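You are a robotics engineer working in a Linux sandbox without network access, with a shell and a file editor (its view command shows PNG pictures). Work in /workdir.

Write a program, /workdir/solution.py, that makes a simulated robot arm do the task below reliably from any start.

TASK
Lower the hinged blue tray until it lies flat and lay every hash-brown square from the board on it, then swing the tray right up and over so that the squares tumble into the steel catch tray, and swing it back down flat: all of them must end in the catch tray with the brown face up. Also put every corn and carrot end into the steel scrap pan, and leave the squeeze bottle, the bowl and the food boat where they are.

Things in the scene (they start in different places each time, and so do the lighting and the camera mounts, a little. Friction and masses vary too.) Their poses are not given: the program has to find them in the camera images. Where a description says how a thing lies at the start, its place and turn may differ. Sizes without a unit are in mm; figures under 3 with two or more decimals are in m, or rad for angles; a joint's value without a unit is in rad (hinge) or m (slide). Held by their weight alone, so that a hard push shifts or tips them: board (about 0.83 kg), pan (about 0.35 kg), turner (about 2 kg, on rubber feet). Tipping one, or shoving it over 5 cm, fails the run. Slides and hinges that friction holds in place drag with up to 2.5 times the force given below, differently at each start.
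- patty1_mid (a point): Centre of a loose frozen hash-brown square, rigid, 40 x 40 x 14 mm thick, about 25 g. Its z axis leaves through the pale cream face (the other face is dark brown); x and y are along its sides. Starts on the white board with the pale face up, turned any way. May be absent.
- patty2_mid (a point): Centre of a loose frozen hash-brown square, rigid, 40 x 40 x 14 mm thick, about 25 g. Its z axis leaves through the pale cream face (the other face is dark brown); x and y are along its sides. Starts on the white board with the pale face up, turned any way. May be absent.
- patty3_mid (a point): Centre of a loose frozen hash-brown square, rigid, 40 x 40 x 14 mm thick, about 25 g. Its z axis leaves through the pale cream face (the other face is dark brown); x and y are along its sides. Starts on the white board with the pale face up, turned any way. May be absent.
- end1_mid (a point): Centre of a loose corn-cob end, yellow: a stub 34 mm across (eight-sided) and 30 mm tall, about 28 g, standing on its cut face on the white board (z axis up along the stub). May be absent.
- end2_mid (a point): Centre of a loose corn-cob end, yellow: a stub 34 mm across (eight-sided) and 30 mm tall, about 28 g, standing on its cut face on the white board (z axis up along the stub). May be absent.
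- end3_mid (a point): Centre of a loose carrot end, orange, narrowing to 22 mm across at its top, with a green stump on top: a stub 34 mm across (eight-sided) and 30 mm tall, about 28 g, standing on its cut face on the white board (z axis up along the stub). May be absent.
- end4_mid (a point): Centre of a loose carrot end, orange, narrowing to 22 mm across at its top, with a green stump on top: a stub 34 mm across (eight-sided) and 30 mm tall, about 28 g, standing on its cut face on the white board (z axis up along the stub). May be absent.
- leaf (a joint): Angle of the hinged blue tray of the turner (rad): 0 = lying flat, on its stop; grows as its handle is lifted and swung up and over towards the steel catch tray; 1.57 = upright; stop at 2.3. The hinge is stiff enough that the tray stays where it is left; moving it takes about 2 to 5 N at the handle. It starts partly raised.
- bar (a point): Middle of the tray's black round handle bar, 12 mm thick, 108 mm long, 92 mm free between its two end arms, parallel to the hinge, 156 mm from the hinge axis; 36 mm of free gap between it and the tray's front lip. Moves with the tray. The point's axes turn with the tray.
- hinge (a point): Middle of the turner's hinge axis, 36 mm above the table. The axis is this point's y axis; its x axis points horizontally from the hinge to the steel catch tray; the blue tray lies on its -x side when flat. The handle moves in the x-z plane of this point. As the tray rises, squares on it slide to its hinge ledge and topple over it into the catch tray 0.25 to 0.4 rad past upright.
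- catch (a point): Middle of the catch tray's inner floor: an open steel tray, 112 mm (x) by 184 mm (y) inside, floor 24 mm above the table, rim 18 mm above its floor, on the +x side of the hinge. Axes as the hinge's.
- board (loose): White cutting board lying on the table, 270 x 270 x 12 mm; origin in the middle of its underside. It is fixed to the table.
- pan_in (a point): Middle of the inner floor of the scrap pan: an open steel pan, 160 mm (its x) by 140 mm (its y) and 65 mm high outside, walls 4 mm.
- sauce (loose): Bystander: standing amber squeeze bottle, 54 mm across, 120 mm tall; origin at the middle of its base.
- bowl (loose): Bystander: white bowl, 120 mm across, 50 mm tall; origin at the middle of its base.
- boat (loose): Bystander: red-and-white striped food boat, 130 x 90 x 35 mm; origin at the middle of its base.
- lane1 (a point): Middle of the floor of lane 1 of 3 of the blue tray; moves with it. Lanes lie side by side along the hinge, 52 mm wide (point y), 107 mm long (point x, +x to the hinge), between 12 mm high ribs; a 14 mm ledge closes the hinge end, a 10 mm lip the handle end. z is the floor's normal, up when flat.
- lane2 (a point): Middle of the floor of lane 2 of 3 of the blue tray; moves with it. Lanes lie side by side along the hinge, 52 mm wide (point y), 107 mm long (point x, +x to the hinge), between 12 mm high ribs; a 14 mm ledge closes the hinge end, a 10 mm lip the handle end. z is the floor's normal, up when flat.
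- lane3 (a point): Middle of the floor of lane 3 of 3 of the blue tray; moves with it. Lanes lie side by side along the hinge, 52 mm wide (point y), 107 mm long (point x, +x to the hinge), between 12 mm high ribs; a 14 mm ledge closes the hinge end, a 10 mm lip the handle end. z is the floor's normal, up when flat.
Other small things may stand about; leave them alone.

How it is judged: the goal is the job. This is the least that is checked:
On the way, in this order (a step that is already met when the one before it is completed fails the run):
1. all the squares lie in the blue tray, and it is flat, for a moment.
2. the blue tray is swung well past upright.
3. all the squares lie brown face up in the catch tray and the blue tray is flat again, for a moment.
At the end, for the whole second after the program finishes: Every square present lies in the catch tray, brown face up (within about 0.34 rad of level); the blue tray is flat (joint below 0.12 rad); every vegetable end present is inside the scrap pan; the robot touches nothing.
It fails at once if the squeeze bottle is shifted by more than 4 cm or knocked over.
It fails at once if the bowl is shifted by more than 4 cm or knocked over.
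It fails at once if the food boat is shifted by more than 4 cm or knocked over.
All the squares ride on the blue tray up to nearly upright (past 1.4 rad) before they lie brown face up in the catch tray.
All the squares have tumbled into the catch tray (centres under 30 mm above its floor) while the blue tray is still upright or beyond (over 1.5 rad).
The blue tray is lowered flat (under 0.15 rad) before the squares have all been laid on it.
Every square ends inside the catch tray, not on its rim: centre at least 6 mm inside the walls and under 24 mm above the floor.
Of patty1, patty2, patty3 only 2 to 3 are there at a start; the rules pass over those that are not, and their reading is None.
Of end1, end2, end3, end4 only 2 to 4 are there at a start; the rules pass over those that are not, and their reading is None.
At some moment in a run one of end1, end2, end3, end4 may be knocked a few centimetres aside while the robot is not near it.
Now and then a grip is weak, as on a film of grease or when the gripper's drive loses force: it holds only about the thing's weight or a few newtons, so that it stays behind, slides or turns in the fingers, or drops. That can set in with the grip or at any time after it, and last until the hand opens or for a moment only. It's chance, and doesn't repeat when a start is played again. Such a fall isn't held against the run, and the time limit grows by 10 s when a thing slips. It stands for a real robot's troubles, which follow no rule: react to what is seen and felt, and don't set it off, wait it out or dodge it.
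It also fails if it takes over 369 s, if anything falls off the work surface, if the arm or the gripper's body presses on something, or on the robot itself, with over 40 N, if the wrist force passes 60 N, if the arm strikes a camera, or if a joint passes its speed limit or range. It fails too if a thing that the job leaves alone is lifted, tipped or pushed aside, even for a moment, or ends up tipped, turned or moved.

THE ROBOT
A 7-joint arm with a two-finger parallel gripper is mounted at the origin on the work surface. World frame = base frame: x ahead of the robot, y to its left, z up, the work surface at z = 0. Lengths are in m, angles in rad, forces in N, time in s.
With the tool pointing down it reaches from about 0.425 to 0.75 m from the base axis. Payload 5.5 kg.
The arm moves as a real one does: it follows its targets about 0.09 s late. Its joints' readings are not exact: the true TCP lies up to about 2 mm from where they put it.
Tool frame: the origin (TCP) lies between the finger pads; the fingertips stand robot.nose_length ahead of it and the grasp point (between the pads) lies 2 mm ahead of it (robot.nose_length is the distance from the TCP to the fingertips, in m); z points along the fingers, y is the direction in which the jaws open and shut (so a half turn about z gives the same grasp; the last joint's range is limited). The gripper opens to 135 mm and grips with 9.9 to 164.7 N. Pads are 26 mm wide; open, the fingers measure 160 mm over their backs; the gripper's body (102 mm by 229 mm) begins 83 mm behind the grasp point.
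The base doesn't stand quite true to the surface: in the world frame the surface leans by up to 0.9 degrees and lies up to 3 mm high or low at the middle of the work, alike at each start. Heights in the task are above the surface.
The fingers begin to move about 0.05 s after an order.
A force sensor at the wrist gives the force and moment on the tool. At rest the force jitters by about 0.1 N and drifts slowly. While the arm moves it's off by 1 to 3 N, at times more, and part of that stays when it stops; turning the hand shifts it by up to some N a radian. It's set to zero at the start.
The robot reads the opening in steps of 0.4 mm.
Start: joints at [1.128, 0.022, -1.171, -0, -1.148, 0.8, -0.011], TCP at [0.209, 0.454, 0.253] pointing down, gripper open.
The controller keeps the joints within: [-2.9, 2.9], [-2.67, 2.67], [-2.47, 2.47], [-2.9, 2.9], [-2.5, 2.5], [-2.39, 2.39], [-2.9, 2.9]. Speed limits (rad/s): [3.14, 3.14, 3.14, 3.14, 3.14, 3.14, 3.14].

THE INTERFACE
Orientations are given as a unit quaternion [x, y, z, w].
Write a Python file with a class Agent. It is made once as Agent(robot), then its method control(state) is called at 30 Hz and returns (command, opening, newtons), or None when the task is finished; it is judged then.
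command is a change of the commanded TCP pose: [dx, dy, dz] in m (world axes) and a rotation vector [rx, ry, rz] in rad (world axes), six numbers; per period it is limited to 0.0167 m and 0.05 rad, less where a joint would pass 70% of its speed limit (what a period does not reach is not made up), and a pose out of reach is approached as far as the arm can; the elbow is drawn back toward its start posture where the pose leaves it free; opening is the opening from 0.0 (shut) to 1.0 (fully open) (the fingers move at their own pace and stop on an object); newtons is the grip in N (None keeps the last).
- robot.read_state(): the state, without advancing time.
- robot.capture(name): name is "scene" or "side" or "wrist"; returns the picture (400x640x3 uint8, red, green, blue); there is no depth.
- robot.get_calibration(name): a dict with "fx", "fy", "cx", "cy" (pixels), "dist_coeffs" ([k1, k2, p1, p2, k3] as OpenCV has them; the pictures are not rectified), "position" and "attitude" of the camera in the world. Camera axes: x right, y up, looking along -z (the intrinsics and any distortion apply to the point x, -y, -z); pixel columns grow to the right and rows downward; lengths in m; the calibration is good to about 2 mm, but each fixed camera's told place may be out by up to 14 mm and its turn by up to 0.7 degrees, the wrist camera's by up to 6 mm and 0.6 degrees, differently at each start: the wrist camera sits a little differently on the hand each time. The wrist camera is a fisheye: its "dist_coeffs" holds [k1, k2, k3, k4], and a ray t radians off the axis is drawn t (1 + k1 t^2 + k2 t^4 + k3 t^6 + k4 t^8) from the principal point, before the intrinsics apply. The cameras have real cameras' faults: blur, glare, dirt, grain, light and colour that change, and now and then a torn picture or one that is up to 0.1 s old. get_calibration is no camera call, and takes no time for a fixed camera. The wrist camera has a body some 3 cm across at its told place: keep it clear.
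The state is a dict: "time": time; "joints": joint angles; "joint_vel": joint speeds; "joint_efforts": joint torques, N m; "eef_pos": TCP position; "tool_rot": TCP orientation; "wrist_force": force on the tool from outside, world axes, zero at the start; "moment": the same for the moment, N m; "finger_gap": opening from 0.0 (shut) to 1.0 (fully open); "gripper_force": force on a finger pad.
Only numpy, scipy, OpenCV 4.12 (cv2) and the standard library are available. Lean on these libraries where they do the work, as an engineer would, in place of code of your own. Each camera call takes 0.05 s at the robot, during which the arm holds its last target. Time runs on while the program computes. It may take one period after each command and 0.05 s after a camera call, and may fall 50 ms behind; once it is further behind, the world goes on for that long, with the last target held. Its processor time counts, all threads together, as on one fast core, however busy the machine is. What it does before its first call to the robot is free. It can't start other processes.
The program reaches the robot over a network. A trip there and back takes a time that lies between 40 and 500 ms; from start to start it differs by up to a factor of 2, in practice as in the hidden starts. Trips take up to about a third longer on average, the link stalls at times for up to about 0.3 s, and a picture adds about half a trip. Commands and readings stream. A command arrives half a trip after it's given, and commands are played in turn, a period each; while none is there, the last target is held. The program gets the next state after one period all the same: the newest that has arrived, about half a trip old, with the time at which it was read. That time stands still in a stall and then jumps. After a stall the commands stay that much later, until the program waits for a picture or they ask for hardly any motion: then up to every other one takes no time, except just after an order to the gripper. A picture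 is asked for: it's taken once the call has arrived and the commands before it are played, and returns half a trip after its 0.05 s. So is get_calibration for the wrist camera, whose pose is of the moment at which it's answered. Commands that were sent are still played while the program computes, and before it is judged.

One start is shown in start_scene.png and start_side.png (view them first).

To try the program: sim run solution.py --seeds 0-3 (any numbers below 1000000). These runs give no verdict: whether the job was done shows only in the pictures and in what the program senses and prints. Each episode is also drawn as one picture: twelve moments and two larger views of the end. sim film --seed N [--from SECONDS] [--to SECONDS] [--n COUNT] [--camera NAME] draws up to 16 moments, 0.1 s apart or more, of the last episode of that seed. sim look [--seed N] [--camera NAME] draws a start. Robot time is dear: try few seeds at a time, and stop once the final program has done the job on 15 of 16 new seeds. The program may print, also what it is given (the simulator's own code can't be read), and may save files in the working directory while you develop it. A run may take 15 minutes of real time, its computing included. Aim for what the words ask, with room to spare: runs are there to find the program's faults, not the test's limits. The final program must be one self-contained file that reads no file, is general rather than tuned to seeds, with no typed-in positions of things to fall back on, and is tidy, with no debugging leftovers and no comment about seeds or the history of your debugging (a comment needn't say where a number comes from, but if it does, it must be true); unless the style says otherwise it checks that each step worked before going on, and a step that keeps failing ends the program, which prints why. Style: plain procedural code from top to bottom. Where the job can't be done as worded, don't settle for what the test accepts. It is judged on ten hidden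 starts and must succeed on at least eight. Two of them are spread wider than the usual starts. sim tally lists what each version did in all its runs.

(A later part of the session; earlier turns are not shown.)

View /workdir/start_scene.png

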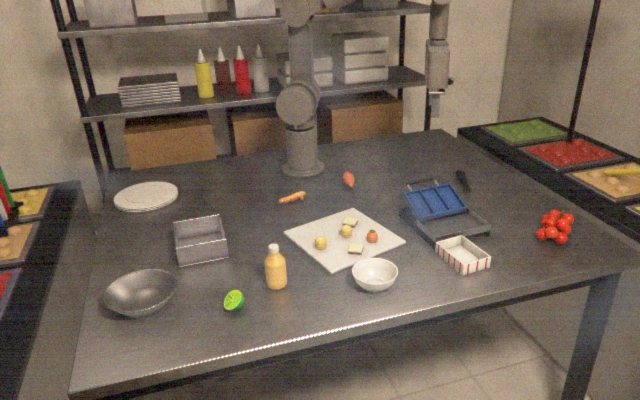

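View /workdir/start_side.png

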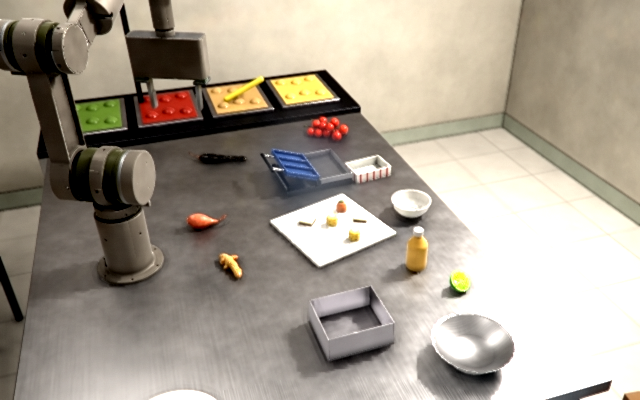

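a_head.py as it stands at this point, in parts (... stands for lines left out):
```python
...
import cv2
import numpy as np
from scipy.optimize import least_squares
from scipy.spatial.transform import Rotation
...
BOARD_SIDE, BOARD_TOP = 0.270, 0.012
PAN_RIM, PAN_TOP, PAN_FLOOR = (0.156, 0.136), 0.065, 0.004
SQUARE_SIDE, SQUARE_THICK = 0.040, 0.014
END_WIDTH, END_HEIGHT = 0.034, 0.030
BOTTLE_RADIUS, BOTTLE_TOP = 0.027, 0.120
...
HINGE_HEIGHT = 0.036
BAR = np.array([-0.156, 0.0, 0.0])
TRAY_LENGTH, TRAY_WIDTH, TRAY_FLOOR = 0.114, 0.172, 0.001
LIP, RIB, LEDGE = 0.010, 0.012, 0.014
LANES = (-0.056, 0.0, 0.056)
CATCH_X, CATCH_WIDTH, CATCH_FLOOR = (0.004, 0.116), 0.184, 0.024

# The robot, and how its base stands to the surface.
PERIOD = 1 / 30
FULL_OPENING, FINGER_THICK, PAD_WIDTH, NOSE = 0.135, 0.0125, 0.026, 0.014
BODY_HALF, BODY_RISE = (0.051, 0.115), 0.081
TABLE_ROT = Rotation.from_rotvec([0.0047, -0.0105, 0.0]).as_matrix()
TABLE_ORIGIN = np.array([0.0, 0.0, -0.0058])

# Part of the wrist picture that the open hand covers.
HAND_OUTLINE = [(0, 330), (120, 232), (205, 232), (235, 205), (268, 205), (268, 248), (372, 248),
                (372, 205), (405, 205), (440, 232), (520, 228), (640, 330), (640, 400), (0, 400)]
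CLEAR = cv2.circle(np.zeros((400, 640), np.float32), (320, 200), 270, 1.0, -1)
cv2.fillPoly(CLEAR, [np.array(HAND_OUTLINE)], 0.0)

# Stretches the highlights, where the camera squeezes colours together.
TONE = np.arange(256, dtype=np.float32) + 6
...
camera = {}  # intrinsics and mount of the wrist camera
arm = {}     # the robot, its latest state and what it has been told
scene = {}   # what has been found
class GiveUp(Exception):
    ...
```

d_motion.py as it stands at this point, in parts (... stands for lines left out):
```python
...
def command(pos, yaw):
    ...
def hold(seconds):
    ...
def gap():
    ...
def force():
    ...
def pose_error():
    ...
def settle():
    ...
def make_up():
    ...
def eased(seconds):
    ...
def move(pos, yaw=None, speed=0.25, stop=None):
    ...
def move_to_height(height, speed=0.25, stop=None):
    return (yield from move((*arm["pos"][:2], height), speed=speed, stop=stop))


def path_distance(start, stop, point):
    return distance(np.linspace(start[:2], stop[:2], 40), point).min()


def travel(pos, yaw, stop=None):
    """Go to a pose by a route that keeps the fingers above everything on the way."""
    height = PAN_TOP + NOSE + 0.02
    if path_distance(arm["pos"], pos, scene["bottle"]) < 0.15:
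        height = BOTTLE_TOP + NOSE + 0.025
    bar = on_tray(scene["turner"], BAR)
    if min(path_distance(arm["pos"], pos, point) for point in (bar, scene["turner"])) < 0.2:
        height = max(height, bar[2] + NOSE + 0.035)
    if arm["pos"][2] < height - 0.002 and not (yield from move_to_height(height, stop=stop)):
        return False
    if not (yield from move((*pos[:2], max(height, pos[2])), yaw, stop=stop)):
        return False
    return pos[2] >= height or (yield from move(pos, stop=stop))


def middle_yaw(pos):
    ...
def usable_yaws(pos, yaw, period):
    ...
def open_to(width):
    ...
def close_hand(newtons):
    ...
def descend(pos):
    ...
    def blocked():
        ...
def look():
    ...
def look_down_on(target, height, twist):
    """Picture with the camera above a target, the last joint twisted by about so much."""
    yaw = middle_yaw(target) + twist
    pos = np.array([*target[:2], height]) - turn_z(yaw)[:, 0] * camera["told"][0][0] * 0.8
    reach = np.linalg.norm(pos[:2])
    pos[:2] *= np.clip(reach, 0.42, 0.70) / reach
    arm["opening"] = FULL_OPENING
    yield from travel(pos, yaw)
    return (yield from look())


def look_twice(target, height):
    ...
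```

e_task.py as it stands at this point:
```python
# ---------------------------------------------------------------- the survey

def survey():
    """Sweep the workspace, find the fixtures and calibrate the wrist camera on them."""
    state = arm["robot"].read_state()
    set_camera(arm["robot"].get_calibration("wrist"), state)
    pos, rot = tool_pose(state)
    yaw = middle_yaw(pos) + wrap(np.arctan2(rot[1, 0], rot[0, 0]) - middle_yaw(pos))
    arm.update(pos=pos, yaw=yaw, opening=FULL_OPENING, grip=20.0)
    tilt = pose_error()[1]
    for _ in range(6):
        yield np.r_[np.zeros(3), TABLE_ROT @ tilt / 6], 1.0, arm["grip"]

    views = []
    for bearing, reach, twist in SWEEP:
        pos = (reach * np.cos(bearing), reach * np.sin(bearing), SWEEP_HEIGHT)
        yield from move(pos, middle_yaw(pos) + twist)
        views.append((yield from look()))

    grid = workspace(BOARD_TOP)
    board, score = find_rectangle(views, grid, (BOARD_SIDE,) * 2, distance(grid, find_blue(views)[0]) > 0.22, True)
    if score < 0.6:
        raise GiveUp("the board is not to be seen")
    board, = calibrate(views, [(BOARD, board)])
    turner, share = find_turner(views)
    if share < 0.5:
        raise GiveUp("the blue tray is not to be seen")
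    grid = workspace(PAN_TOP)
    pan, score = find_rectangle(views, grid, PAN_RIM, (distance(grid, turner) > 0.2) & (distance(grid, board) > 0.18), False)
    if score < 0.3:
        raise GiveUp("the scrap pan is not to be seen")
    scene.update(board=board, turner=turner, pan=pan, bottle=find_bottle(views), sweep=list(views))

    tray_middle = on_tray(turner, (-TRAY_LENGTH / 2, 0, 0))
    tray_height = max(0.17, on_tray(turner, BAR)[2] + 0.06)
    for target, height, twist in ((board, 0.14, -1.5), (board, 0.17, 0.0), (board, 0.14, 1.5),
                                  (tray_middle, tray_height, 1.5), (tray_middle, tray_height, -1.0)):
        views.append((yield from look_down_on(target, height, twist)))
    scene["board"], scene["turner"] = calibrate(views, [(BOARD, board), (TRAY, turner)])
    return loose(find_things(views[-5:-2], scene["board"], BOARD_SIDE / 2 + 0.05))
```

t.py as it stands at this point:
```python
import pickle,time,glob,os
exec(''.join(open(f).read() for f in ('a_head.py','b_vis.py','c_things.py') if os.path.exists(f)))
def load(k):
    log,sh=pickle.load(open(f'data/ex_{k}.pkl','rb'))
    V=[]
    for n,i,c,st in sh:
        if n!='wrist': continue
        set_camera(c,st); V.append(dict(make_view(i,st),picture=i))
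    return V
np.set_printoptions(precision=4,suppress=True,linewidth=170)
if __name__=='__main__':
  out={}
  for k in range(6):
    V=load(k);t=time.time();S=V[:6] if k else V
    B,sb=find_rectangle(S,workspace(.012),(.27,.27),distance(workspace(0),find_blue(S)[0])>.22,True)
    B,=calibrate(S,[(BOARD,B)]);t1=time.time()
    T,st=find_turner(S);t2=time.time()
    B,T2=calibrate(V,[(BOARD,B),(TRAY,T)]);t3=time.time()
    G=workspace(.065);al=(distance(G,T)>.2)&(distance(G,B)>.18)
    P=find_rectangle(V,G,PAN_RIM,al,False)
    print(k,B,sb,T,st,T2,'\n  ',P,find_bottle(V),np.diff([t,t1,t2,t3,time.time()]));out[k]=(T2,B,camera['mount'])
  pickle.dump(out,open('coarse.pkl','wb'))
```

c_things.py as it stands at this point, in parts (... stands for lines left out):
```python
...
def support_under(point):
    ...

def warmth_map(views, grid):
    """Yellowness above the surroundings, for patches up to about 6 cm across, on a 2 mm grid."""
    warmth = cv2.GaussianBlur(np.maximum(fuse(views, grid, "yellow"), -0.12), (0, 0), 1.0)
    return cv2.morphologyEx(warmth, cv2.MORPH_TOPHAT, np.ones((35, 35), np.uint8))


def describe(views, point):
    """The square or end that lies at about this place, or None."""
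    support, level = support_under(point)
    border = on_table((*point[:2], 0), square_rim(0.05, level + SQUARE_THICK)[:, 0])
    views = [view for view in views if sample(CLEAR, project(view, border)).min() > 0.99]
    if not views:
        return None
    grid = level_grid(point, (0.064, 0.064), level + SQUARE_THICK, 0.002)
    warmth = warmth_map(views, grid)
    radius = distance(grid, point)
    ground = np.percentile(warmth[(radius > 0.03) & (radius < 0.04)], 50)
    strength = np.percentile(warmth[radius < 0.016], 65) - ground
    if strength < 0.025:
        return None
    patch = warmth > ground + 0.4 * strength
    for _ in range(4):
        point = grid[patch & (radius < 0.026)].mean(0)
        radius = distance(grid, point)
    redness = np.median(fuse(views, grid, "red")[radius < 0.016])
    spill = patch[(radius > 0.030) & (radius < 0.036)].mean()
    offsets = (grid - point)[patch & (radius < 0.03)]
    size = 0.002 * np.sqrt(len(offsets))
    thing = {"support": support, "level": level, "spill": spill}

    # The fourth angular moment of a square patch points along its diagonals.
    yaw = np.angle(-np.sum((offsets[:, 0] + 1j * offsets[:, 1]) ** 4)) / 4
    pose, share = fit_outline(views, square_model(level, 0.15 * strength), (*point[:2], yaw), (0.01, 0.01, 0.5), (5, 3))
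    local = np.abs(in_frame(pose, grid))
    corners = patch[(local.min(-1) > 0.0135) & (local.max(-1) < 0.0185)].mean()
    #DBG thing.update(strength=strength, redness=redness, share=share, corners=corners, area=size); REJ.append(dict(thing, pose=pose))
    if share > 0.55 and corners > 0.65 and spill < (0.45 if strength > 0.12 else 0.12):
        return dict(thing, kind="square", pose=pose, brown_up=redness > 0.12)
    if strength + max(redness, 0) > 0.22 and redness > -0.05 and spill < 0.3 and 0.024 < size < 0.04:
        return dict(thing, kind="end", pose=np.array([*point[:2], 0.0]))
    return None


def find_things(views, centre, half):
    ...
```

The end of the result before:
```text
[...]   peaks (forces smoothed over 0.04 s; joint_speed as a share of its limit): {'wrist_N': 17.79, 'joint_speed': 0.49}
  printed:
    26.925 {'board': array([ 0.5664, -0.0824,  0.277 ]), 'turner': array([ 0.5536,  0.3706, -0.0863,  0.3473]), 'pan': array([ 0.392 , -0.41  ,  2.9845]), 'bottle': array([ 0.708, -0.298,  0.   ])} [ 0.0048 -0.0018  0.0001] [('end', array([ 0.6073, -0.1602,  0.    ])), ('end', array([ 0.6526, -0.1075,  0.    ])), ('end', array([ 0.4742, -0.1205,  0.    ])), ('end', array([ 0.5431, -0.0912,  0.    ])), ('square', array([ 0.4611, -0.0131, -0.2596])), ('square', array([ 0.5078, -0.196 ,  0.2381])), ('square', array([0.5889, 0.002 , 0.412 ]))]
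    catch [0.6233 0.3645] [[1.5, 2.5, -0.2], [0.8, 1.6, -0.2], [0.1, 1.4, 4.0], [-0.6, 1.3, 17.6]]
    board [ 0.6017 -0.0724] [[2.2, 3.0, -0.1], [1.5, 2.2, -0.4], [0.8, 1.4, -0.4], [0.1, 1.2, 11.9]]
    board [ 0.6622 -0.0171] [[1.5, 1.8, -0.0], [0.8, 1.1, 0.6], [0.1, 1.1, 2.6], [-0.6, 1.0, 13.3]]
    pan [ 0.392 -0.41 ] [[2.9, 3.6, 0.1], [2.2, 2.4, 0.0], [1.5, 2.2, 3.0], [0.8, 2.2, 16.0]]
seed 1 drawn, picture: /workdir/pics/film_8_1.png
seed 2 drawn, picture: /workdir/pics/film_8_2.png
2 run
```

```bash
cd /workdir; python3 - <<'E'
s=open('a_head.py').read()
s=s.replace("[0.0047, -0.0105, 0.0]","[0.0045, -0.0085, 0.0]").replace("-0.0058])","-0.0033])")
s=s.replace("# Part of the wrist picture","""# How the work is done.
SWEEP = ((0.75, 0.55, 1.2), (0.35, 0.62, 0.3), (-0.15, 0.64, 0.0),   # bearing, reach, wrist twist
         (-0.7, 0.60, -0.2), (-0.55, 0.50, -1.4))
SWEEP_HEIGHT = 0.25
FOOD_GRIP, BAR_GRIP = 16.0, 20.0
BAR_OPENING, BAR_DEPTH = 0.032, 0.003   # jaws round the bar; TCP below the bar's middle
LEAF_OVER, LEAF_FLAT = 2.17, 0.05
PAN_SPOTS = ((-0.02, -0.022), (0.02, 0.022), (-0.02, 0.022), (0.02, -0.022))
TRIES = 5

# Part of the wrist picture""")
open('a_head.py','w').write(s)
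s=open('d_motion.py').read()
i=s.index('def travel');j=s.index('    if arm["pos"][2] < height - 0.002')
s=s[:i]+'''def clear_height(start, stop):
    """TCP height at which the fingers pass over everything between two places."""
    height = PAN_TOP + NOSE + 0.02
    if path_distance(start, stop, scene["bottle"]) < 0.15:
        height = BOTTLE_TOP + NOSE + 0.025
    bar = on_tray(scene["turner"], BAR)
    if min(path_distance(start, stop, point) for point in (bar, scene["turner"])) < 0.22:
        height = max(height, bar[2] + NOSE + 0.035)
    return height


def travel(pos, yaw, stop=None):
    """Go to a pose by a route that keeps the fingers above everything on the way."""
    height = clear_height(arm["pos"], pos)
'''+s[j:]
s=s.replace('''    arm["opening"] = FULL_OPENING
    yield from travel(pos, yaw)
''','''    pos[2] = max(height, clear_height(pos, pos))
    if arm["pos"][2] >= clear_height(arm["pos"], pos) - 0.002:
        arm["opening"] = FULL_OPENING
    yield from travel(pos, yaw)
''')
open('d_motion.py','w').write(s)
s=open('e_task.py').read()
s=s.replace('''    return loose(find_things(views[-5:-2], scene["board"], BOARD_SIDE / 2 + 0.05))
''','''    scene["things"] = []
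    refresh(views[-5:-2], scene["board"], BOARD_SIDE / 2 + 0.05)
    scene["count"] = {kind: len(known(kind)) for kind in ("square", "end")}
    print("found", scene["count"])
''')
s+='''# ---------------------------------------------------------------- keeping track of squares and ends

def known(kind):
    return [thing for thing in scene["things"] if thing["kind"] == kind]


def belongs_to_job(thing):
    """Off the board, only what was not there during the sweep, or stands alone by the board's edge."""
    if thing["support"] != "table":
        return True
    if distance(thing["pose"], scene["bottle"]) < 0.06:
        return False
    if thing["spill"] < 0.03 and outside_by(in_frame(scene["board"], thing["pose"]), BOARD_SIDE / 2) < 0.04:
        return True
    grid = level_grid(thing["pose"], (0.064, 0.064), SQUARE_THICK, 0.002)
    before = warmth_map(scene["sweep"], grid)[distance(grid, thing["pose"]) < 0.015]
    return before.mean() < 0.4 * thing["strength"]


def refresh(views, centre, half):
    """Replace what is known of a region by what these views show of it."""
    found = [thing for thing in find_things(views, centre, half) if belongs_to_job(thing)]
    for old in scene["things"]:
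        in_region = np.abs(old["pose"][:2] - centre[:2]).max() < half - 0.01
        in_sight = in_region and old["support"] != "pan" and views_of(views, old["pose"], old["level"])
        if not in_sight and all(distance(old["pose"], new["pose"]) > 0.025 for new in found):
            found.append(old)
    scene["things"] = found


def forget(thing):
    scene["things"] = [other for other in scene["things"] if other is not thing]


def missing():
    return [kind for kind, count in scene["count"].items() if len(known(kind)) < count]


def search(last_seen):
    """Look for things that are unaccounted for, starting where one was last seen."""
    board, turner, pan = (scene[name][:2] for name in ("board", "turner", "pan"))
    places = [board, turner, pan, (board + pan) / 2, (board + turner) / 2]
    for place in [last_seen[:2]] + sorted(places, key=lambda place: distance(place, last_seen)):
        if not missing():
            return
        refresh((yield from look_twice(place, 0.17)), place, 0.2)
    for kind in missing():
        print(f"one {kind} is nowhere to be seen; going on without it")
        scene["count"][kind] = len(known(kind))
        scene["lost"] = kind


# ---------------------------------------------------------------- picking and placing

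def rectangle_points(pose, xs, ys):
    return on_table(pose, np.vstack([np.linspace(a, b, 24) for a, b in rim(xs, ys, [0] * 4)]))


def obstacles_round(thing):
    """Outline points of whatever the fingers could land on when they reach for this thing."""
    points = [rectangle_points(scene["pan"], *[(-side / 2 - 0.006, side / 2 + 0.006) for side in PAN_RIM])]
    turner = scene["turner"]
    if thing["support"] == "tray":
        points.append(rectangle_points(turner, (0.003 - TRAY_LENGTH, -0.004), (-TRAY_WIDTH / 2, TRAY_WIDTH / 2)))
    elif thing["support"] == "catch":
        points.append(rectangle_points(turner, CATCH_X, (-CATCH_WIDTH / 2, CATCH_WIDTH / 2)))
    else:
        points.append(rectangle_points(turner, (BAR[0] - 0.008, CATCH_X[1] + 0.008), (-0.102, 0.102)))
    for other in scene["things"]:
        if other is thing:
            continue
        if other["kind"] == "square":
            points.append(rectangle_points(other["pose"], *[(-SQUARE_SIDE / 2, SQUARE_SIDE / 2)] * 2))
        else:
            points.append([on_table((*other["pose"][:2], a), (END_WIDTH / 2 + 0.002, 0, 0)) for a in np.arange(0, 6.3, 0.4)])
    return np.vstack(points)


def plan_grasp(thing):
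    """The grasp with most room round the hand: (room, yaw, opening, fingertip height)."""
    pose, obstacles = thing["pose"], obstacles_round(thing)
    square = thing["kind"] == "square"
    options = []
    for yaw in usable_yaws(pose, pose[2], np.pi / 2 if square else np.pi / 12):
        hand = np.array([*pose[:2], yaw])
        body_room = outside_by(in_frame(hand, scene["bottle"]), BODY_HALF) - BOTTLE_RADIUS - 0.005
        for opening in (0.058, 0.048):
            half = np.array([PAD_WIDTH / 2, opening / 2 + FINGER_THICK])
            room = min(outside_by(in_frame(hand, obstacles), half).min(), body_room)
            fingers = rectangle_points(hand, (-half[0], half[0]), (-half[1], half[1]))
            past_edge = outside_by(in_frame(scene["board"], fingers), BOARD_SIDE / 2)
            tips = thing["level"] + (0.0035 if square else 0.006)
            score = min(room, 0.014) + 0.4 * opening - 0.0015 * abs(yaw - arm["yaw"])
            if thing["support"] == "board":
                score -= 0.3 * max(past_edge.max(), 0)
            elif thing["support"] == "table" and past_edge.min() < 0.003:
                tips, score = BOARD_TOP + 0.002, score - 0.01
                room = -1.0 if square else room
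            elif thing["support"] == "tray":
                sideways = in_frame(scene["turner"], fingers)[:, 1]
                if min(np.abs(sideways - lane).max() for lane in LANES) > 0.024:
                    tips, score = thing["level"] + RIB + 0.002, score - 0.01
            options.append((score - (room < 0.001), room, yaw, opening, tips))
    return max(options)[1:]


def dropped():
    return gap() < 0.008


def pick(thing):
    """Look at a thing from close above and lift it; returns it as last seen, or None."""
    place = thing["pose"][:2]
    yield from travel((*place, clear_height(place, place)), plan_grasp(thing)[1])
    refresh([(yield from look())], place, 0.1)
    nearby = [other for other in known(thing["kind"]) if distance(other["pose"], place) < 0.03]
    if not nearby:
        print(f"the {thing['kind']} is not where it was")
        return None
    thing = min(nearby, key=lambda other: distance(other["pose"], place))
    room, yaw, arm["opening"], tips = plan_grasp(thing)
    if room < 0.001:
        print(f"no room to grasp the {thing['kind']}")
        return None
    height = arm["pos"][2]
    yield from move((*thing["pose"][:2], height), yaw)
    yield from open_to(arm["opening"])
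    opening = arm["opening"]
    if not (yield from descend((*thing["pose"][:2], tips + NOSE))):
        print(f"something is in the way of the {thing['kind']}")
    else:
        width = yield from close_hand(FOOD_GRIP)
        low, high = (0.036, 0.044) if thing["kind"] == "square" else (0.02, 0.046)
        if low < width < high:
            forget(thing)
            yield from move_to_height(arm["pos"][2] + 0.015)
            return dict(thing, hang=tips + NOSE - thing["level"])
        print(f"the grasp of the {thing['kind']} is {width * 1000:.0f} mm wide")
        yield from open_to(opening)
    yield from move_to_height(height)
    return None


def carry_and_release(over, yaw, height, opening):
    """Carry what is held to a place and let go of it at a TCP height; False if it fell on the way."""
    arrived = yield from travel((*over[:2], clear_height(over, over)), yaw, stop=dropped)
    if arrived and not dropped():
        yield from descend((*over[:2], height))
    else:
        yield from settle()
    held = arrived and not dropped()
    yield from open_to(opening)
    yield from move_to_height(max(arm["pos"][2], clear_height(arm["pos"], arm["pos"])))
    return held


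def bin_end(end):
    """Let an end go inside the pan, just above those already there."""
    inside = [other for other in known("end") if other["support"] == "pan"]
    spot = on_table(scene["pan"], (*PAN_SPOTS[len(inside) % len(PAN_SPOTS)], 0))
    yaw = usable_yaws(spot, scene["pan"][2] + np.pi / 2, np.pi)[0]
    if (yield from carry_and_release(spot, yaw, PAN_FLOOR + END_HEIGHT + 0.012 + end["hang"], 0.047)):
        scene["things"].append(dict(end, pose=spot, support="pan", level=PAN_FLOOR))
    else:
        print("an end fell from the hand")


def lies_in_lane(thing):
    x, y = in_frame(scene["turner"], thing["pose"])
    askew = abs(wrap(thing["pose"][2] - scene["turner"][2], np.pi / 2))
    half_width = SQUARE_SIDE / 2 * (np.cos(askew) + np.sin(askew))
    return -0.094 < x < -0.021 and np.abs(y - np.array(LANES)).min() + half_width < 0.028


def lay_square(square):
    """Set a square down in a free lane, with the jaws along the lane, and look how it lies."""
    turner = scene["turner"]
    taken = [in_frame(turner, other["pose"])[1] for other in scene["things"] if other["support"] == "tray"]
    lane = max(LANES, key=lambda y: min([0.05] + [abs(y - other) for other in taken]))
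    spot = on_tray(turner, (-0.054, lane, TRAY_FLOOR))
    yaw = usable_yaws(spot, turner[2] + np.pi / 2, np.pi)[0]
    if not (yield from carry_and_release(spot, yaw, spot[2] + square["hang"] + 0.0015, 0.052)):
        print("a square fell from the hand")
    refresh([(yield from look())], arm["pos"], 0.12)


def out_of_place(thing):
    if thing["kind"] == "end":
        return thing["support"] != "pan"
    return not lies_in_lane(thing) and not (thing["support"] == "catch" and thing["brown_up"])


def clear_board():
    """Ends into the pan and squares into the lanes, until a fresh look shows none left."""
    failures, checked = 0, False
    while failures < 2 * TRIES:
        waiting = [thing for thing in scene["things"] if out_of_place(thing)]
        if not waiting and checked:
            return
        reachable = [thing for thing in waiting if plan_grasp(thing)[0] >= 0.001]
        if not reachable:
            place = waiting[0]["pose"] if waiting else scene["board"]
            refresh((yield from look_twice(place, 0.16)), place, BOARD_SIDE / 2 + 0.05)
            failures, checked = failures + 3 * bool(waiting), True
            continue
        thing = min(reachable, key=lambda other: (other["kind"] == "square", -min(plan_grasp(other)[0], 0.01),
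                                                  distance(other["pose"], arm["pos"])))
        held = yield from pick(thing)
        if held:
            yield from (bin_end if held["kind"] == "end" else lay_square)(held)
        yield from search(arm["pos"])
        failures += sum(out_of_place(other) for other in scene["things"]) >= len(waiting)
    raise GiveUp("things are still lying about that could not be moved")


# ---------------------------------------------------------------- the hinged tray

def look_at_turner(leaf):
    """Measure the turner's pose and leaf angle again, expecting about this angle; returns the views."""
    old = scene["turner"]
    if leaf < 0.3:
        views = yield from look_twice(on_table(old, (-0.02, 0, 0)), 0.16)
    else:
        views = []
        for x in (0.12, -0.14):
            twist = np.copysign(1.3, arm["yaw"] - middle_yaw(old))
            views.append((yield from look_down_on(on_table(old, (x, 0, 0)), SWEEP_HEIGHT, twist)))
    guesses = [np.r_[old[:3], angle] for angle in np.arange(0, 2.35, 0.1)]
    guesses.sort(key=lambda pose: -tray_contrast(views, pose, np.zeros((1, 1, 3)))[0])
    fits = [fit_outline(views, TRAY if pose[3] < 1 else dict(TRAY, depth=0.016), pose, (0.003, 0.003, 0.02, 0.2), (8, 4, 3))
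            for pose in guesses[:4] + [np.r_[old[:3], leaf]]]
    pose, share = max(fits, key=lambda fit: fit[1])
    if share < 0.4:
        raise GiveUp("the blue tray is no longer to be seen")
    scene["turner"] = pose
    return views


def bar_hold(leaf):
    return on_tray(np.r_[scene["turner"][:3], leaf], BAR) - (0, 0, BAR_DEPTH)


def follow_arc(target):
    """Lead the held bar round the hinge to a leaf angle; False if it is lost or binds."""
    start = scene["turner"][3]
    for part in eased(0.8 + abs(target - start) / 0.35):
        if gap() < 0.006 or np.linalg.norm(force() - arm["rest_force"]) > 40:
            yield from settle()
            return False
        scene["turner"][3] = start + part * (target - start)
        yield command(bar_hold(scene["turner"][3]), arm["yaw"])
    yield from settle()
    yield from hold(0.3)
    return gap() > 0.006


def press_flat():
    """Edge the bar down until the tray's stop is felt."""
    for _ in range(14):
        yield from move_to_height(arm["pos"][2] - 0.0007)
        yield from hold(0.4)
        #DBG print('   press', round((arm['pos'][2]-HINGE_HEIGHT+BAR_DEPTH)*1e3,1), (force()-arm['rest_force']).round(1))
        if force()[2] - arm["rest_force"][2] > 18:
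            break


def swing(over):
    """Take the bar, swing the tray over if asked and lay it flat; returns views of the result."""
    for _ in range(TRIES):
        hold_at = bar_hold(scene["turner"][3])
        yaws = usable_yaws(hold_at, scene["turner"][2] + np.pi / 2, np.pi)
        arm["opening"] = BAR_OPENING
        yield from travel((*hold_at[:2], clear_height(hold_at, hold_at)), yaws[0])
        yield from open_to(BAR_OPENING)
        if (yield from descend(hold_at)):
            arm["rest_force"] = force()
            holding = 0.009 < (yield from close_hand(BAR_GRIP)) < 0.016
            if holding and over:
                holding = yield from follow_arc(LEAF_OVER)
                over = not holding
            if holding and (yield from follow_arc(0.03)):
                yield from press_flat()
            else:
                print("the bar is not in the hand")
        yield from open_to(BAR_OPENING)
        yield from move_to_height(arm["pos"][2] + 0.05)
        views = yield from look_at_turner(scene["turner"][3])
        print(f"the tray stands at {scene['turner'][3]:.2f} rad")
        if not over and scene["turner"][3] < LEAF_FLAT:
            return views
    raise GiveUp("the tray will not follow its bar")


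# ---------------------------------------------------------------- the job

def job():
    yield from survey()
    yield from swing(over=False)
    for _ in range(3):
        yield from clear_board()
        views = yield from swing(over=True)
        scene["things"] = known("end")
        refresh(views, scene["turner"], 0.16)
        yield from search(scene["turner"])
        if all(square["support"] == "catch" and square["brown_up"] for square in known("square")):
            break
        print("not every square lies brown side up in the catch tray")
    else:
        raise GiveUp("the squares will not turn over")


def run():
    try:
        yield from job()
        print("done")
    except GiveUp as reason:
        print("giving up:", reason)


class Agent:
    def __init__(self, robot):
        arm["robot"] = robot
        self.steps = run()

    def control(self, state):
        arm["state"] = state
        return next(self.steps, None)
'''
open('e_task.py','w').write(s)
s=open('c_things.py').read()
s=s.replace('''    border = on_table((*point[:2], 0), square_rim(0.05, level + SQUARE_THICK)[:, 0])
    views = [view for view in views if sample(CLEAR, project(view, border)).min() > 0.99]
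''','''    views = views_of(views, point, level)
''').replace('def describe','''def views_of(views, point, level):
    """The views in which the hand hides no part of a thing at this place."""
    border = on_table((*point[:2], 0), square_rim(0.05, level + SQUARE_THICK)[:, 0])
    return [view for view in views if sample(CLEAR, project(view, border)).min() > 0.99]


def describe''').replace('"spill": spill}','"spill": spill, "strength": strength}')
open('c_things.py','w').write(s)
E
cat > dev_tail.py <<'E'

import pickle,os,builtins,time as _t
np.set_printoptions(precision=4,suppress=True,linewidth=170)
REJ=[];REC=dict(views=[],log=[],refresh=[],text=[])
def print(*a):
    builtins.print('%.1f'%arm['state']['time'],*a)
_mv=make_view
def make_view(p,s):
    v=_mv(p,s);v['id']=len(REC['views']);REC['views'].append((p,s));return v
_rf=refresh
def refresh(views,c,h):
    REC['refresh'].append(([v['id'] for v in views],np.array(c),h,{k:np.array(scene[k]) for k in('turner','board','pan','bottle')},arm['state']['time']))
    _rf(views,c,h)
    if VERB: print('  ',[v['id'] for v in views],' '.join('%s%s@%s(%.3f,%.3f)'%(t['kind'][0],'B'*bool(t.get('brown_up')),t['support'],*t['pose'][:2]) for t in scene['things']))
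VERB=True
_lt=look_at_turner
def look_at_turner(l):
    o=scene['turner'].copy();v=yield from _lt(l);print('   turner',o,'->',scene['turner']);return v
_ls=lay_square
def lay_square(s):
    yield from _ls(s)
    if VERB: print('   lanes',[(in_frame(scene['turner'],t['pose'])*1e3).round(1) for t in known('square') if t['support']=='tray'])
_A=Agent
class Agent(_A):
    def control(s,st):
        try: r=super().control(st)
        except Exception:
            import traceback;traceback.print_exc();builtins.print(traceback.format_exc());r=None
        REC['log'].append((st,arm.get('pos'),scene['turner'][3] if 'turner' in scene else 0))
        if r is None:
            print('final',[(in_frame(scene['turner'],t['pose'])*1e3).round(0) for t in known('square')] if 'things' in scene else '')
            n='data/r_%d.pkl'%(arm['robot'].get_calibration('scene')['position'][0]*1e6%1e6);print(n)
            pickle.dump((REC,camera,{k:v for k,v in scene.items() if k!='sweep'}),open(n,'wb'))
        return r
E
cat > build.sh <<'E'
cat a_head.py b_vis.py c_things.py d_motion.py e_task.py > all.tmp
grep -v '#DBG' all.tmp > solution.py
sed 's/#DBG //' all.tmp | cat - dev_tail.py > dev.py
E
sh build.sh; time sim run dev.py --seeds 1
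```

```text
seed 1: ran (190.51 s, 0.9 s of it while the program computed)
  peaks (forces smoothed over 0.04 s; joint_speed as a share of its limit): {'wrist_N': 40.44, 'joint_speed': 0.56}
  printed:
    26.0    [5, 6, 7] e@board(0.587,0.050) e@board(0.607,-0.033) e@board(0.470,-0.091) e@board(0.428,-0.025) s@board(0.602,-0.127) s@board(0.532,-0.064) s@board(0.470,0.084)
    26.0 found {'square': 3, 'end': 4}
    33.3    press 4.0 [ 4.4 -2.5  3.8]
    33.9    press 3.3 [ 8.6 -3.8  3.9]
    34.5    press 2.6 [ 8.7 -3.6  4. ]
    35.1    press 1.9 [ 7.8 -4.   3.7]
    35.7    press 1.2 [ 7.8 -4.1  4.1]
    36.3    press 0.5 [ 6.1 -4.9 14.6]
    36.9    press -0.2 [ 4.3 -5.7 20.4]
    42.3    turner [0.459  0.3087 0.0067 0.03  ] -> [0.4595 0.3084 0.0074 0.0321]
    42.3 the tray stands at 0.03 rad
    44.7    [12] e@board(0.587,0.050) s@board(0.470,0.084) e@board(0.607,-0.033) e@board(0.470,-0.091) e@board(0.428,-0.025) s@board(0.602,-0.127) s@board(0.532,-0.064)
    56.1    [13] e@board(0.425,-0.015) e@board(0.436,-0.041) s@board(0.470,0.084) e@board(0.607,-0.033) s@board(0.602,-0.127) s@board(0.532,-0.064) e@pan(0.473,-0.435)
    56.1 the end is not where it was
    58.1    [14] e@board(0.606,-0.033) s@board(0.531,-0.064) e@board(0.425,-0.015) e@board(0.436,-0.041) s@board(0.470,0.084) s@board(0.602,-0.127) e@pan(0.473,-0.435)
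    69.2    [15] s@board(0.602,-0.126) s@board(0.531,-0.063) e@board(0.425,-0.015) e@board(0.436,-0.041) s@board(0.470,0.084) e@pan(0.473,-0.435) e@pan(0.431,-0.393)
    79.2    [16] s@tray(0.406,0.250) s@board(0.531,-0.063) e@board(0.425,-0.015) e@board(0.436,-0.041) s@board(0.470,0.084) e@pan(0.473,-0.435) e@pan(0.431,-0.393)
    79.2    lanes [array([-53.6, -57.8])]
    81.4    [17] e@board(0.425,-0.021) s@board(0.470,0.084) s@tray(0.406,0.250) s@board(0.531,-0.063) e@pan(0.473,-0.435) e@pan(0.431,-0.393)
    91.0    [18] s@tray(0.406,0.307) s@tray(0.407,0.251) e@board(0.425,-0.021) s@board(0.531,-0.063) e@pan(0.473,-0.435) e@pan(0.431,-0.393)
    91.0    lanes [array([-53.1,  -1.4]), array([-53.4, -57.1])]
    94.6    [19, 20] s@tray(0.407,0.251) s@tray(0.407,0.308) e@board(0.425,-0.021) s@board(0.531,-0.063) e@pan(0.473,-0.435) e@pan(0.431,-0.393)
    98.3    [21, 22] s@tray(0.407,0.251) s@tray(0.407,0.308) e@board(0.425,-0.021) s@board(0.531,-0.063) e@pan(0.473,-0.435) e@pan(0.431,-0.393)
    102.3    [23, 24] e@board(0.439,-0.044) s@tray(0.407,0.254) s@tray(0.406,0.310) s@board(0.532,-0.066) e@pan(0.473,-0.435) e@pan(0.431,-0.393)
    106.4    [25, 26] e@board(0.438,-0.042) e@board(0.425,-0.020) s@board(0.532,-0.065) s@tray(0.407,0.254) s@tray(0.406,0.310) e@pan(0.473,-0.435) e@pan(0.431,-0.393)
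    108.4    [27] e@board(0.438,-0.041) e@board(0.425,-0.019) s@board(0.533,-0.064) s@tray(0.407,0.254) s@tray(0.406,0.310) e@pan(0.473,-0.435) e@pan(0.431,-0.393)
    118.4    [28] s@tray(0.406,0.365) e@board(0.438,-0.041) e@board(0.425,-0.019) s@tray(0.407,0.254) s@tray(0.406,0.310) e@pan(0.473,-0.435) e@pan(0.431,-0.393)
    118.4    lanes [array([-53.2,  56.5]), array([-52.9, -54.2]), array([-53.6,   1.7])]
    123.5    [29, 30] e@board(0.426,-0.020) s@tray(0.406,0.365) s@tray(0.407,0.254) s@tray(0.406,0.310) e@pan(0.473,-0.435) e@pan(0.431,-0.393)
    125.4    [31] e@board(0.428,-0.022) s@tray(0.406,0.365) s@tray(0.407,0.254) s@tray(0.406,0.310) e@pan(0.473,-0.435) e@pan(0.431,-0.393)
    137.7    [32, 33] e@pan(0.426,-0.441) e@pan(0.427,-0.393) e@pan(0.467,-0.445) s@tray(0.406,0.365) s@tray(0.407,0.254) s@tray(0.406,0.310)
    141.0    [34, 35] e@pan(0.425,-0.442) e@pan(0.427,-0.394) e@pan(0.467,-0.445) s@tray(0.406,0.365) s@tray(0.407,0.254) s@tray(0.406,0.310)
    144.8    [36, 37] e@pan(0.425,-0.404) e@board(0.442,-0.050) e@pan(0.467,-0.445) e@pan(0.425,-0.442) s@tray(0.406,0.365) s@tray(0.407,0.254) s@tray(0.406,0.310)
    147.1    [38] e@board(0.441,-0.049) e@pan(0.425,-0.404) e@pan(0.467,-0.445) e@pan(0.425,-0.442) s@tray(0.406,0.365) s@tray(0.407,0.254) s@tray(0.406,0.310)
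    179.4    press 4.0 [ -2.6 -13.5  36.1]
    184.9    turner [0.4595 0.3084 0.0074 0.03  ] -> [0.4637 0.307  0.0072 0.0332]
    184.9 the tray stands at 0.03 rad
    184.9    [39, 40] sB@catch(0.507,0.364) sB@catch(0.508,0.307) e@pan(0.425,-0.404) e@pan(0.467,-0.445) e@pan(0.425,-0.442) e@pan(0.475,-0.395)
    188.6    [41, 42] sB@catch(0.508,0.307) sB@catch(0.508,0.364) sB@catch(0.509,0.251) e@pan(0.425,-0.404) e@pan(0.467,-0.445) e@pan(0.425,-0.442) e@pan(0.475,-0.395)
    188.6 done
    188.6 final [array([45., -0.]), array([44., 57.]), array([ 45., -57.])]
    188.6 data/r_816325.pkl
seed 1 drawn, picture: /workdir/pics/film_9_1.png
1 run

real	3m26.513s
user	0m0.028s
sys	0m0.014s
```

View /workdir/pics/film_9_1.png

```bash
cd /workdir; cat > rv.py <<'E'
import sys
exec(open('dev.py').read().split('\nimport pickle,os,builtins')[0])
import pickle
np.set_printoptions(precision=3,suppress=True,linewidth=170)
REJ=[]
def rload(n):
    REC,cam,sc=pickle.load(open(f'data/r_{n}.pkl','rb'));camera.update(cam);scene.update(sc);return REC
def sheet(REC,ids,name='m.png',s=1.6):
    ims=[cv2.putText(cv2.resize(REC['views'][i][0][20:270,130:510,::-1],None,fx=s,fy=s,interpolation=cv2.INTER_CUBIC),str(i),(5,25),0,.8,(0,255,0),2) for i in ids]
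    ims+=[ims[0]*0]*(-len(ims)%3);cv2.imwrite(name,np.vstack([np.hstack(ims[i:i+3]) for i in range(0,len(ims),3)]))
def forces(REC,t0,t1,n=10):
    for st,p,l in REC['log'][::n]:
        if t0<st['time']<t1: print('%.1f leaf %.2f'%(st['time'],l),st['wrist_force'].round(1),'gap %.1f gf %.1f'%(st['finger_gap']*135,st['gripper_force']),st['eef_pos'])
if __name__=='__main__':
    REC=rload(sys.argv[1]);sheet(REC,[int(a) for a in sys.argv[2:]])
E
python3 rv.py 816325 12 13 17 23 28 32 38 39 40; python3 -c "
from rv import *
R=rload(816325);forces(R,157,181,12)"
```

View /workdir/m.png

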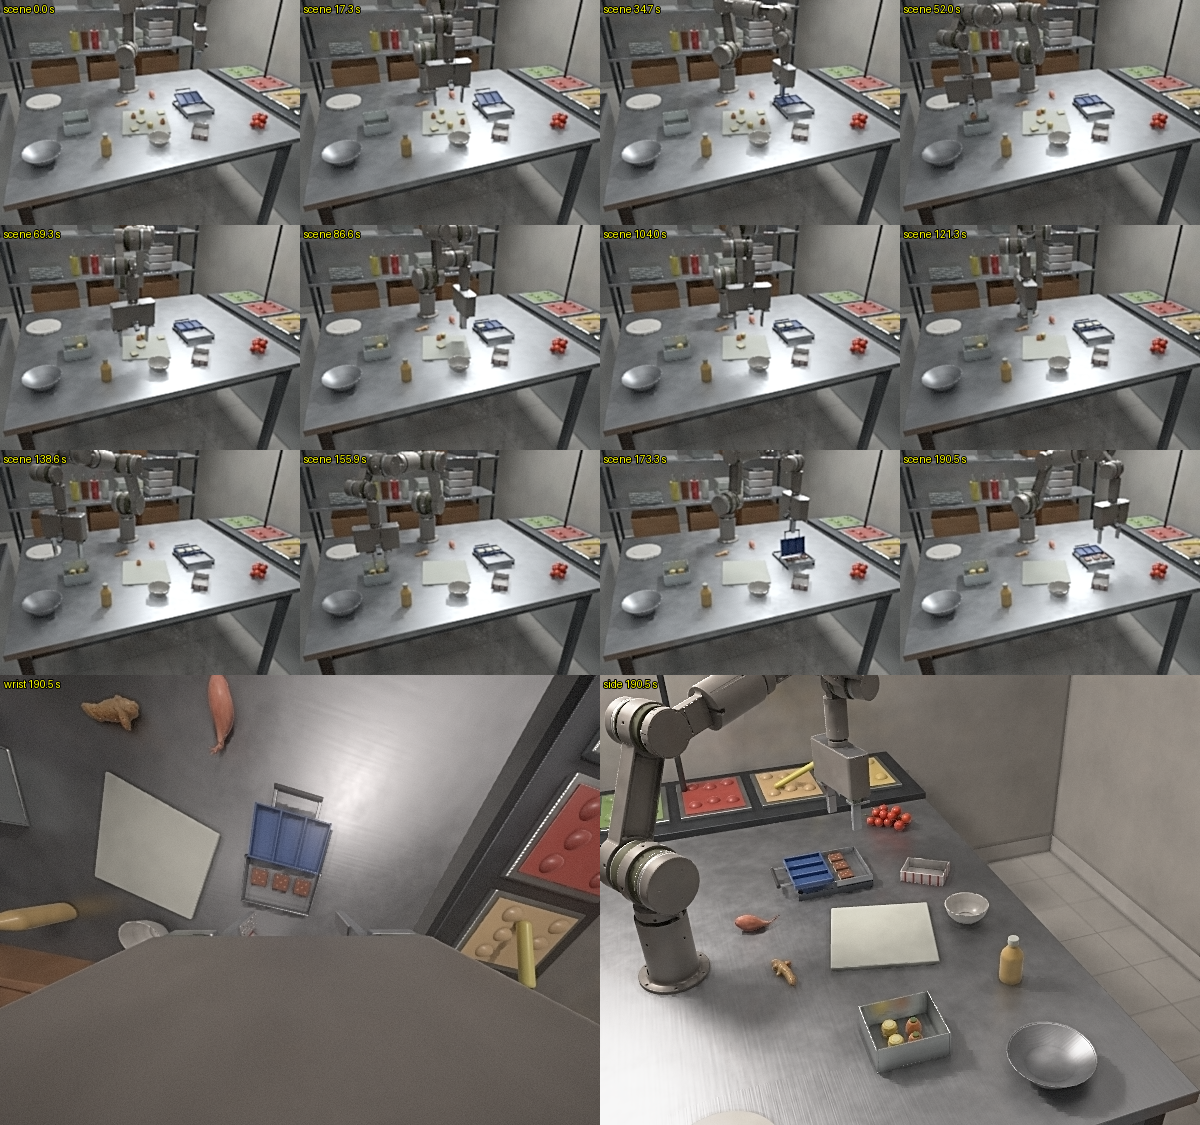

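```text
157.2 leaf 0.03 [ 0.  -0.9  0.3] gap 32.2 gf 0.0 [ 0.409 -0.127  0.102]
157.6 leaf 0.03 [0.1 0.6 0.6] gap 32.2 gf 0.0 [0.373 0.019 0.102]
158.0 leaf 0.03 [-0.4  0.2 -0. ] gap 32.2 gf 0.0 [0.335 0.156 0.101]
158.3 leaf 0.03 [-0.6  1.   1.4] gap 32.2 gf 0.0 [0.314 0.248 0.101]
158.8 leaf 0.03 [ 0.3 -1.6  0.4] gap 32.2 gf 0.0 [0.306 0.289 0.101]
159.2 leaf 0.03 [-0.2  0.8  2. ] gap 32.2 gf 0.0 [0.303 0.308 0.099]
159.6 leaf 0.03 [-0.1  0.7  0.4] gap 32.2 gf 0.0 [0.303 0.307 0.074]
160.0 leaf 0.03 [-0.4  0.4  0.7] gap 32.2 gf 0.0 [0.303 0.307 0.06 ]
160.4 leaf 0.03 [-0.2  0.4  0.2] gap 32.2 gf 0.0 [0.303 0.307 0.043]
160.8 leaf 0.03 [-0.5  0.5  0.3] gap 32.2 gf 0.0 [0.303 0.308 0.039]
161.2 leaf 0.03 [-4.9  1.   3.4] gap 11.6 gf 20.0 [0.303 0.308 0.039]
161.6 leaf 0.04 [-7.3 -0.4  9.5] gap 11.6 gf 20.0 [0.303 0.308 0.039]
162.0 leaf 0.09 [-7.3 -0.5  9.7] gap 11.6 gf 20.0 [0.303 0.308 0.039]
162.4 leaf 0.17 [-0.2  1.  -6.7] gap 11.6 gf 20.0 [0.303 0.307 0.045]
162.8 leaf 0.28 [-5.8  1.6 -5.8] gap 11.6 gf 20.0 [0.305 0.307 0.062]
163.2 leaf 0.42 [-6.8  1.1 -5.5] gap 11.6 gf 20.0 [0.309 0.307 0.08 ]
163.6 leaf 0.57 [-5.2 -2.  -4.9] gap 11.6 gf 20.0 [0.317 0.307 0.103]
164.0 leaf 0.74 [-8.   1.1 -2.7] gap 11.6 gf 20.0 [0.329 0.307 0.125]
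164.4 leaf 0.92 [-3.7  2.5 -4.9] gap 11.6 gf 20.0 [0.345 0.307 0.147]
164.8 leaf 1.11 [-10.5   2.2   2.4] gap 11.6 gf 20.0 [0.365 0.305 0.164]
165.2 leaf 1.29 [-15.    1.7  12.4] gap 11.6 gf 20.0 [0.389 0.305 0.18 ]
165.6 leaf 1.47 [-15.3  -0.6  27.7] gap 11.6 gf 20.0 [0.416 0.306 0.192]
166.0 leaf 1.64 [-10.6  -3.9  35.8] gap 11.6 gf 20.0 [0.445 0.306 0.198]
166.4 leaf 1.80 [-4.  -6.2 32.1] gap 11.6 gf 20.0 [0.473 0.307 0.199]
166.8 leaf 1.93 [ 0.9 -6.7 29.2] gap 11.6 gf 20.0 [0.498 0.307 0.195]
167.2 leaf 2.04 [ 4.2 -5.8 24.6] gap 11.6 gf 20.0 [0.519 0.308 0.189]
167.6 leaf 2.12 [ 6.  -5.5 22.2] gap 11.6 gf 20.0 [0.534 0.308 0.183]
168.0 leaf 2.16 [ 7. -5. 20.] gap 11.6 gf 20.0 [0.545 0.308 0.177]
168.4 leaf 2.17 [ 7.2 -5.  19.6] gap 11.6 gf 20.0 [0.55  0.308 0.173]
168.8 leaf 2.17 [ 6.9 -5.  19.2] gap 11.6 gf 20.0 [0.551 0.308 0.173]
169.2 leaf 2.17 [ 6.6 -5.3 18.9] gap 11.6 gf 20.0 [0.551 0.308 0.173]
169.6 leaf 2.17 [ 6.4 -5.7 18.4] gap 11.6 gf 20.0 [0.551 0.308 0.173]
170.0 leaf 2.17 [ 6.3 -5.9 18.3] gap 11.6 gf 20.0 [0.551 0.308 0.173]
170.4 leaf 2.16 [ 6.3 -6.1 17.9] gap 11.6 gf 20.0 [0.551 0.308 0.173]
170.8 leaf 2.11 [ 6.3 -6.  17.9] gap 11.6 gf 20.0 [0.551 0.308 0.173]
171.2 leaf 2.02 [7.8 6.7 3. ] gap 11.6 gf 20.0 [0.546 0.307 0.176]
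171.6 leaf 1.91 [9.  4.8 5.6] gap 11.6 gf 20.0 [0.533 0.307 0.183]
172.0 leaf 1.77 [9.6 2.4 9.5] gap 11.6 gf 20.0 [0.515 0.306 0.19 ]
172.4 leaf 1.62 [ 6.6  1.5 10.5] gap 11.6 gf 20.0 [0.494 0.306 0.195]
172.8 leaf 1.44 [5.5 0.8 8.5] gap 11.6 gf 20.0 [0.468 0.306 0.197]
173.2 leaf 1.26 [ 4.1 -1.3  6.5] gap 11.6 gf 20.0 [0.44  0.305 0.195]
173.6 leaf 1.08 [ 4.1 -3.7  4.6] gap 11.6 gf 20.0 [0.411 0.305 0.186]
174.0 leaf 0.89 [ 4.1 -5.3  2.2] gap 11.6 gf 20.0 [0.385 0.305 0.174]
174.4 leaf 0.71 [ 4.9 -4.7  1.5] gap 11.6 gf 20.0 [0.362 0.305 0.158]
174.8 leaf 0.54 [ 5.7 -4.3  1.2] gap 11.6 gf 20.0 [0.341 0.306 0.136]
175.2 leaf 0.39 [ 7.1 -3.3  2. ] gap 11.6 gf 20.0 [0.331 0.306 0.122]
175.6 leaf 0.26 [8.1 2.1 1.2] gap 11.6 gf 20.0 [0.319 0.306 0.1  ]
176.0 leaf 0.15 [ 9.5 -0.4  2.4] gap 11.6 gf 20.0 [0.312 0.306 0.081]
176.4 leaf 0.08 [ 9.8 -1.   2.8] gap 11.6 gf 20.0 [0.309 0.306 0.065]
176.8 leaf 0.04 [ 9.  -2.8  3.7] gap 11.6 gf 20.0 [0.307 0.306 0.053]
177.2 leaf 0.03 [ 8.  -3.7  4.2] gap 11.6 gf 20.0 [0.307 0.307 0.048]
177.6 leaf 0.03 [ 4.2 -7.1 15.3] gap 11.6 gf 20.0 [0.307 0.307 0.047]
178.0 leaf 0.03 [ 2.2 -8.6 19.2] gap 11.6 gf 20.0 [0.307 0.307 0.047]
178.4 leaf 0.03 [ 0.4 -9.9 23.5] gap 11.6 gf 20.0 [0.307 0.307 0.046]
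178.8 leaf 0.03 [ -0.9 -11.   26.4] gap 11.6 gf 20.0 [0.307 0.307 0.046]
179.2 leaf 0.03 [ -2.6 -12.4  32.7] gap 11.6 gf 20.0 [0.307 0.307 0.046]
179.6 leaf 0.03 [ -4.  -13.7  37.4] gap 11.6 gf 20.0 [0.307 0.307 0.046]
180.0 leaf 0.03 [-0.5  0.5 -0.1] gap 31.8 gf 0.0 [0.305 0.307 0.041]
180.4 leaf 0.03 [-0.3 -0.  -0.8] gap 32.2 gf 0.0 [0.303 0.306 0.049]
180.8 leaf 0.03 [-0.6  0.6 -0.1] gap 32.2 gf 0.0 [0.304 0.307 0.089]
```

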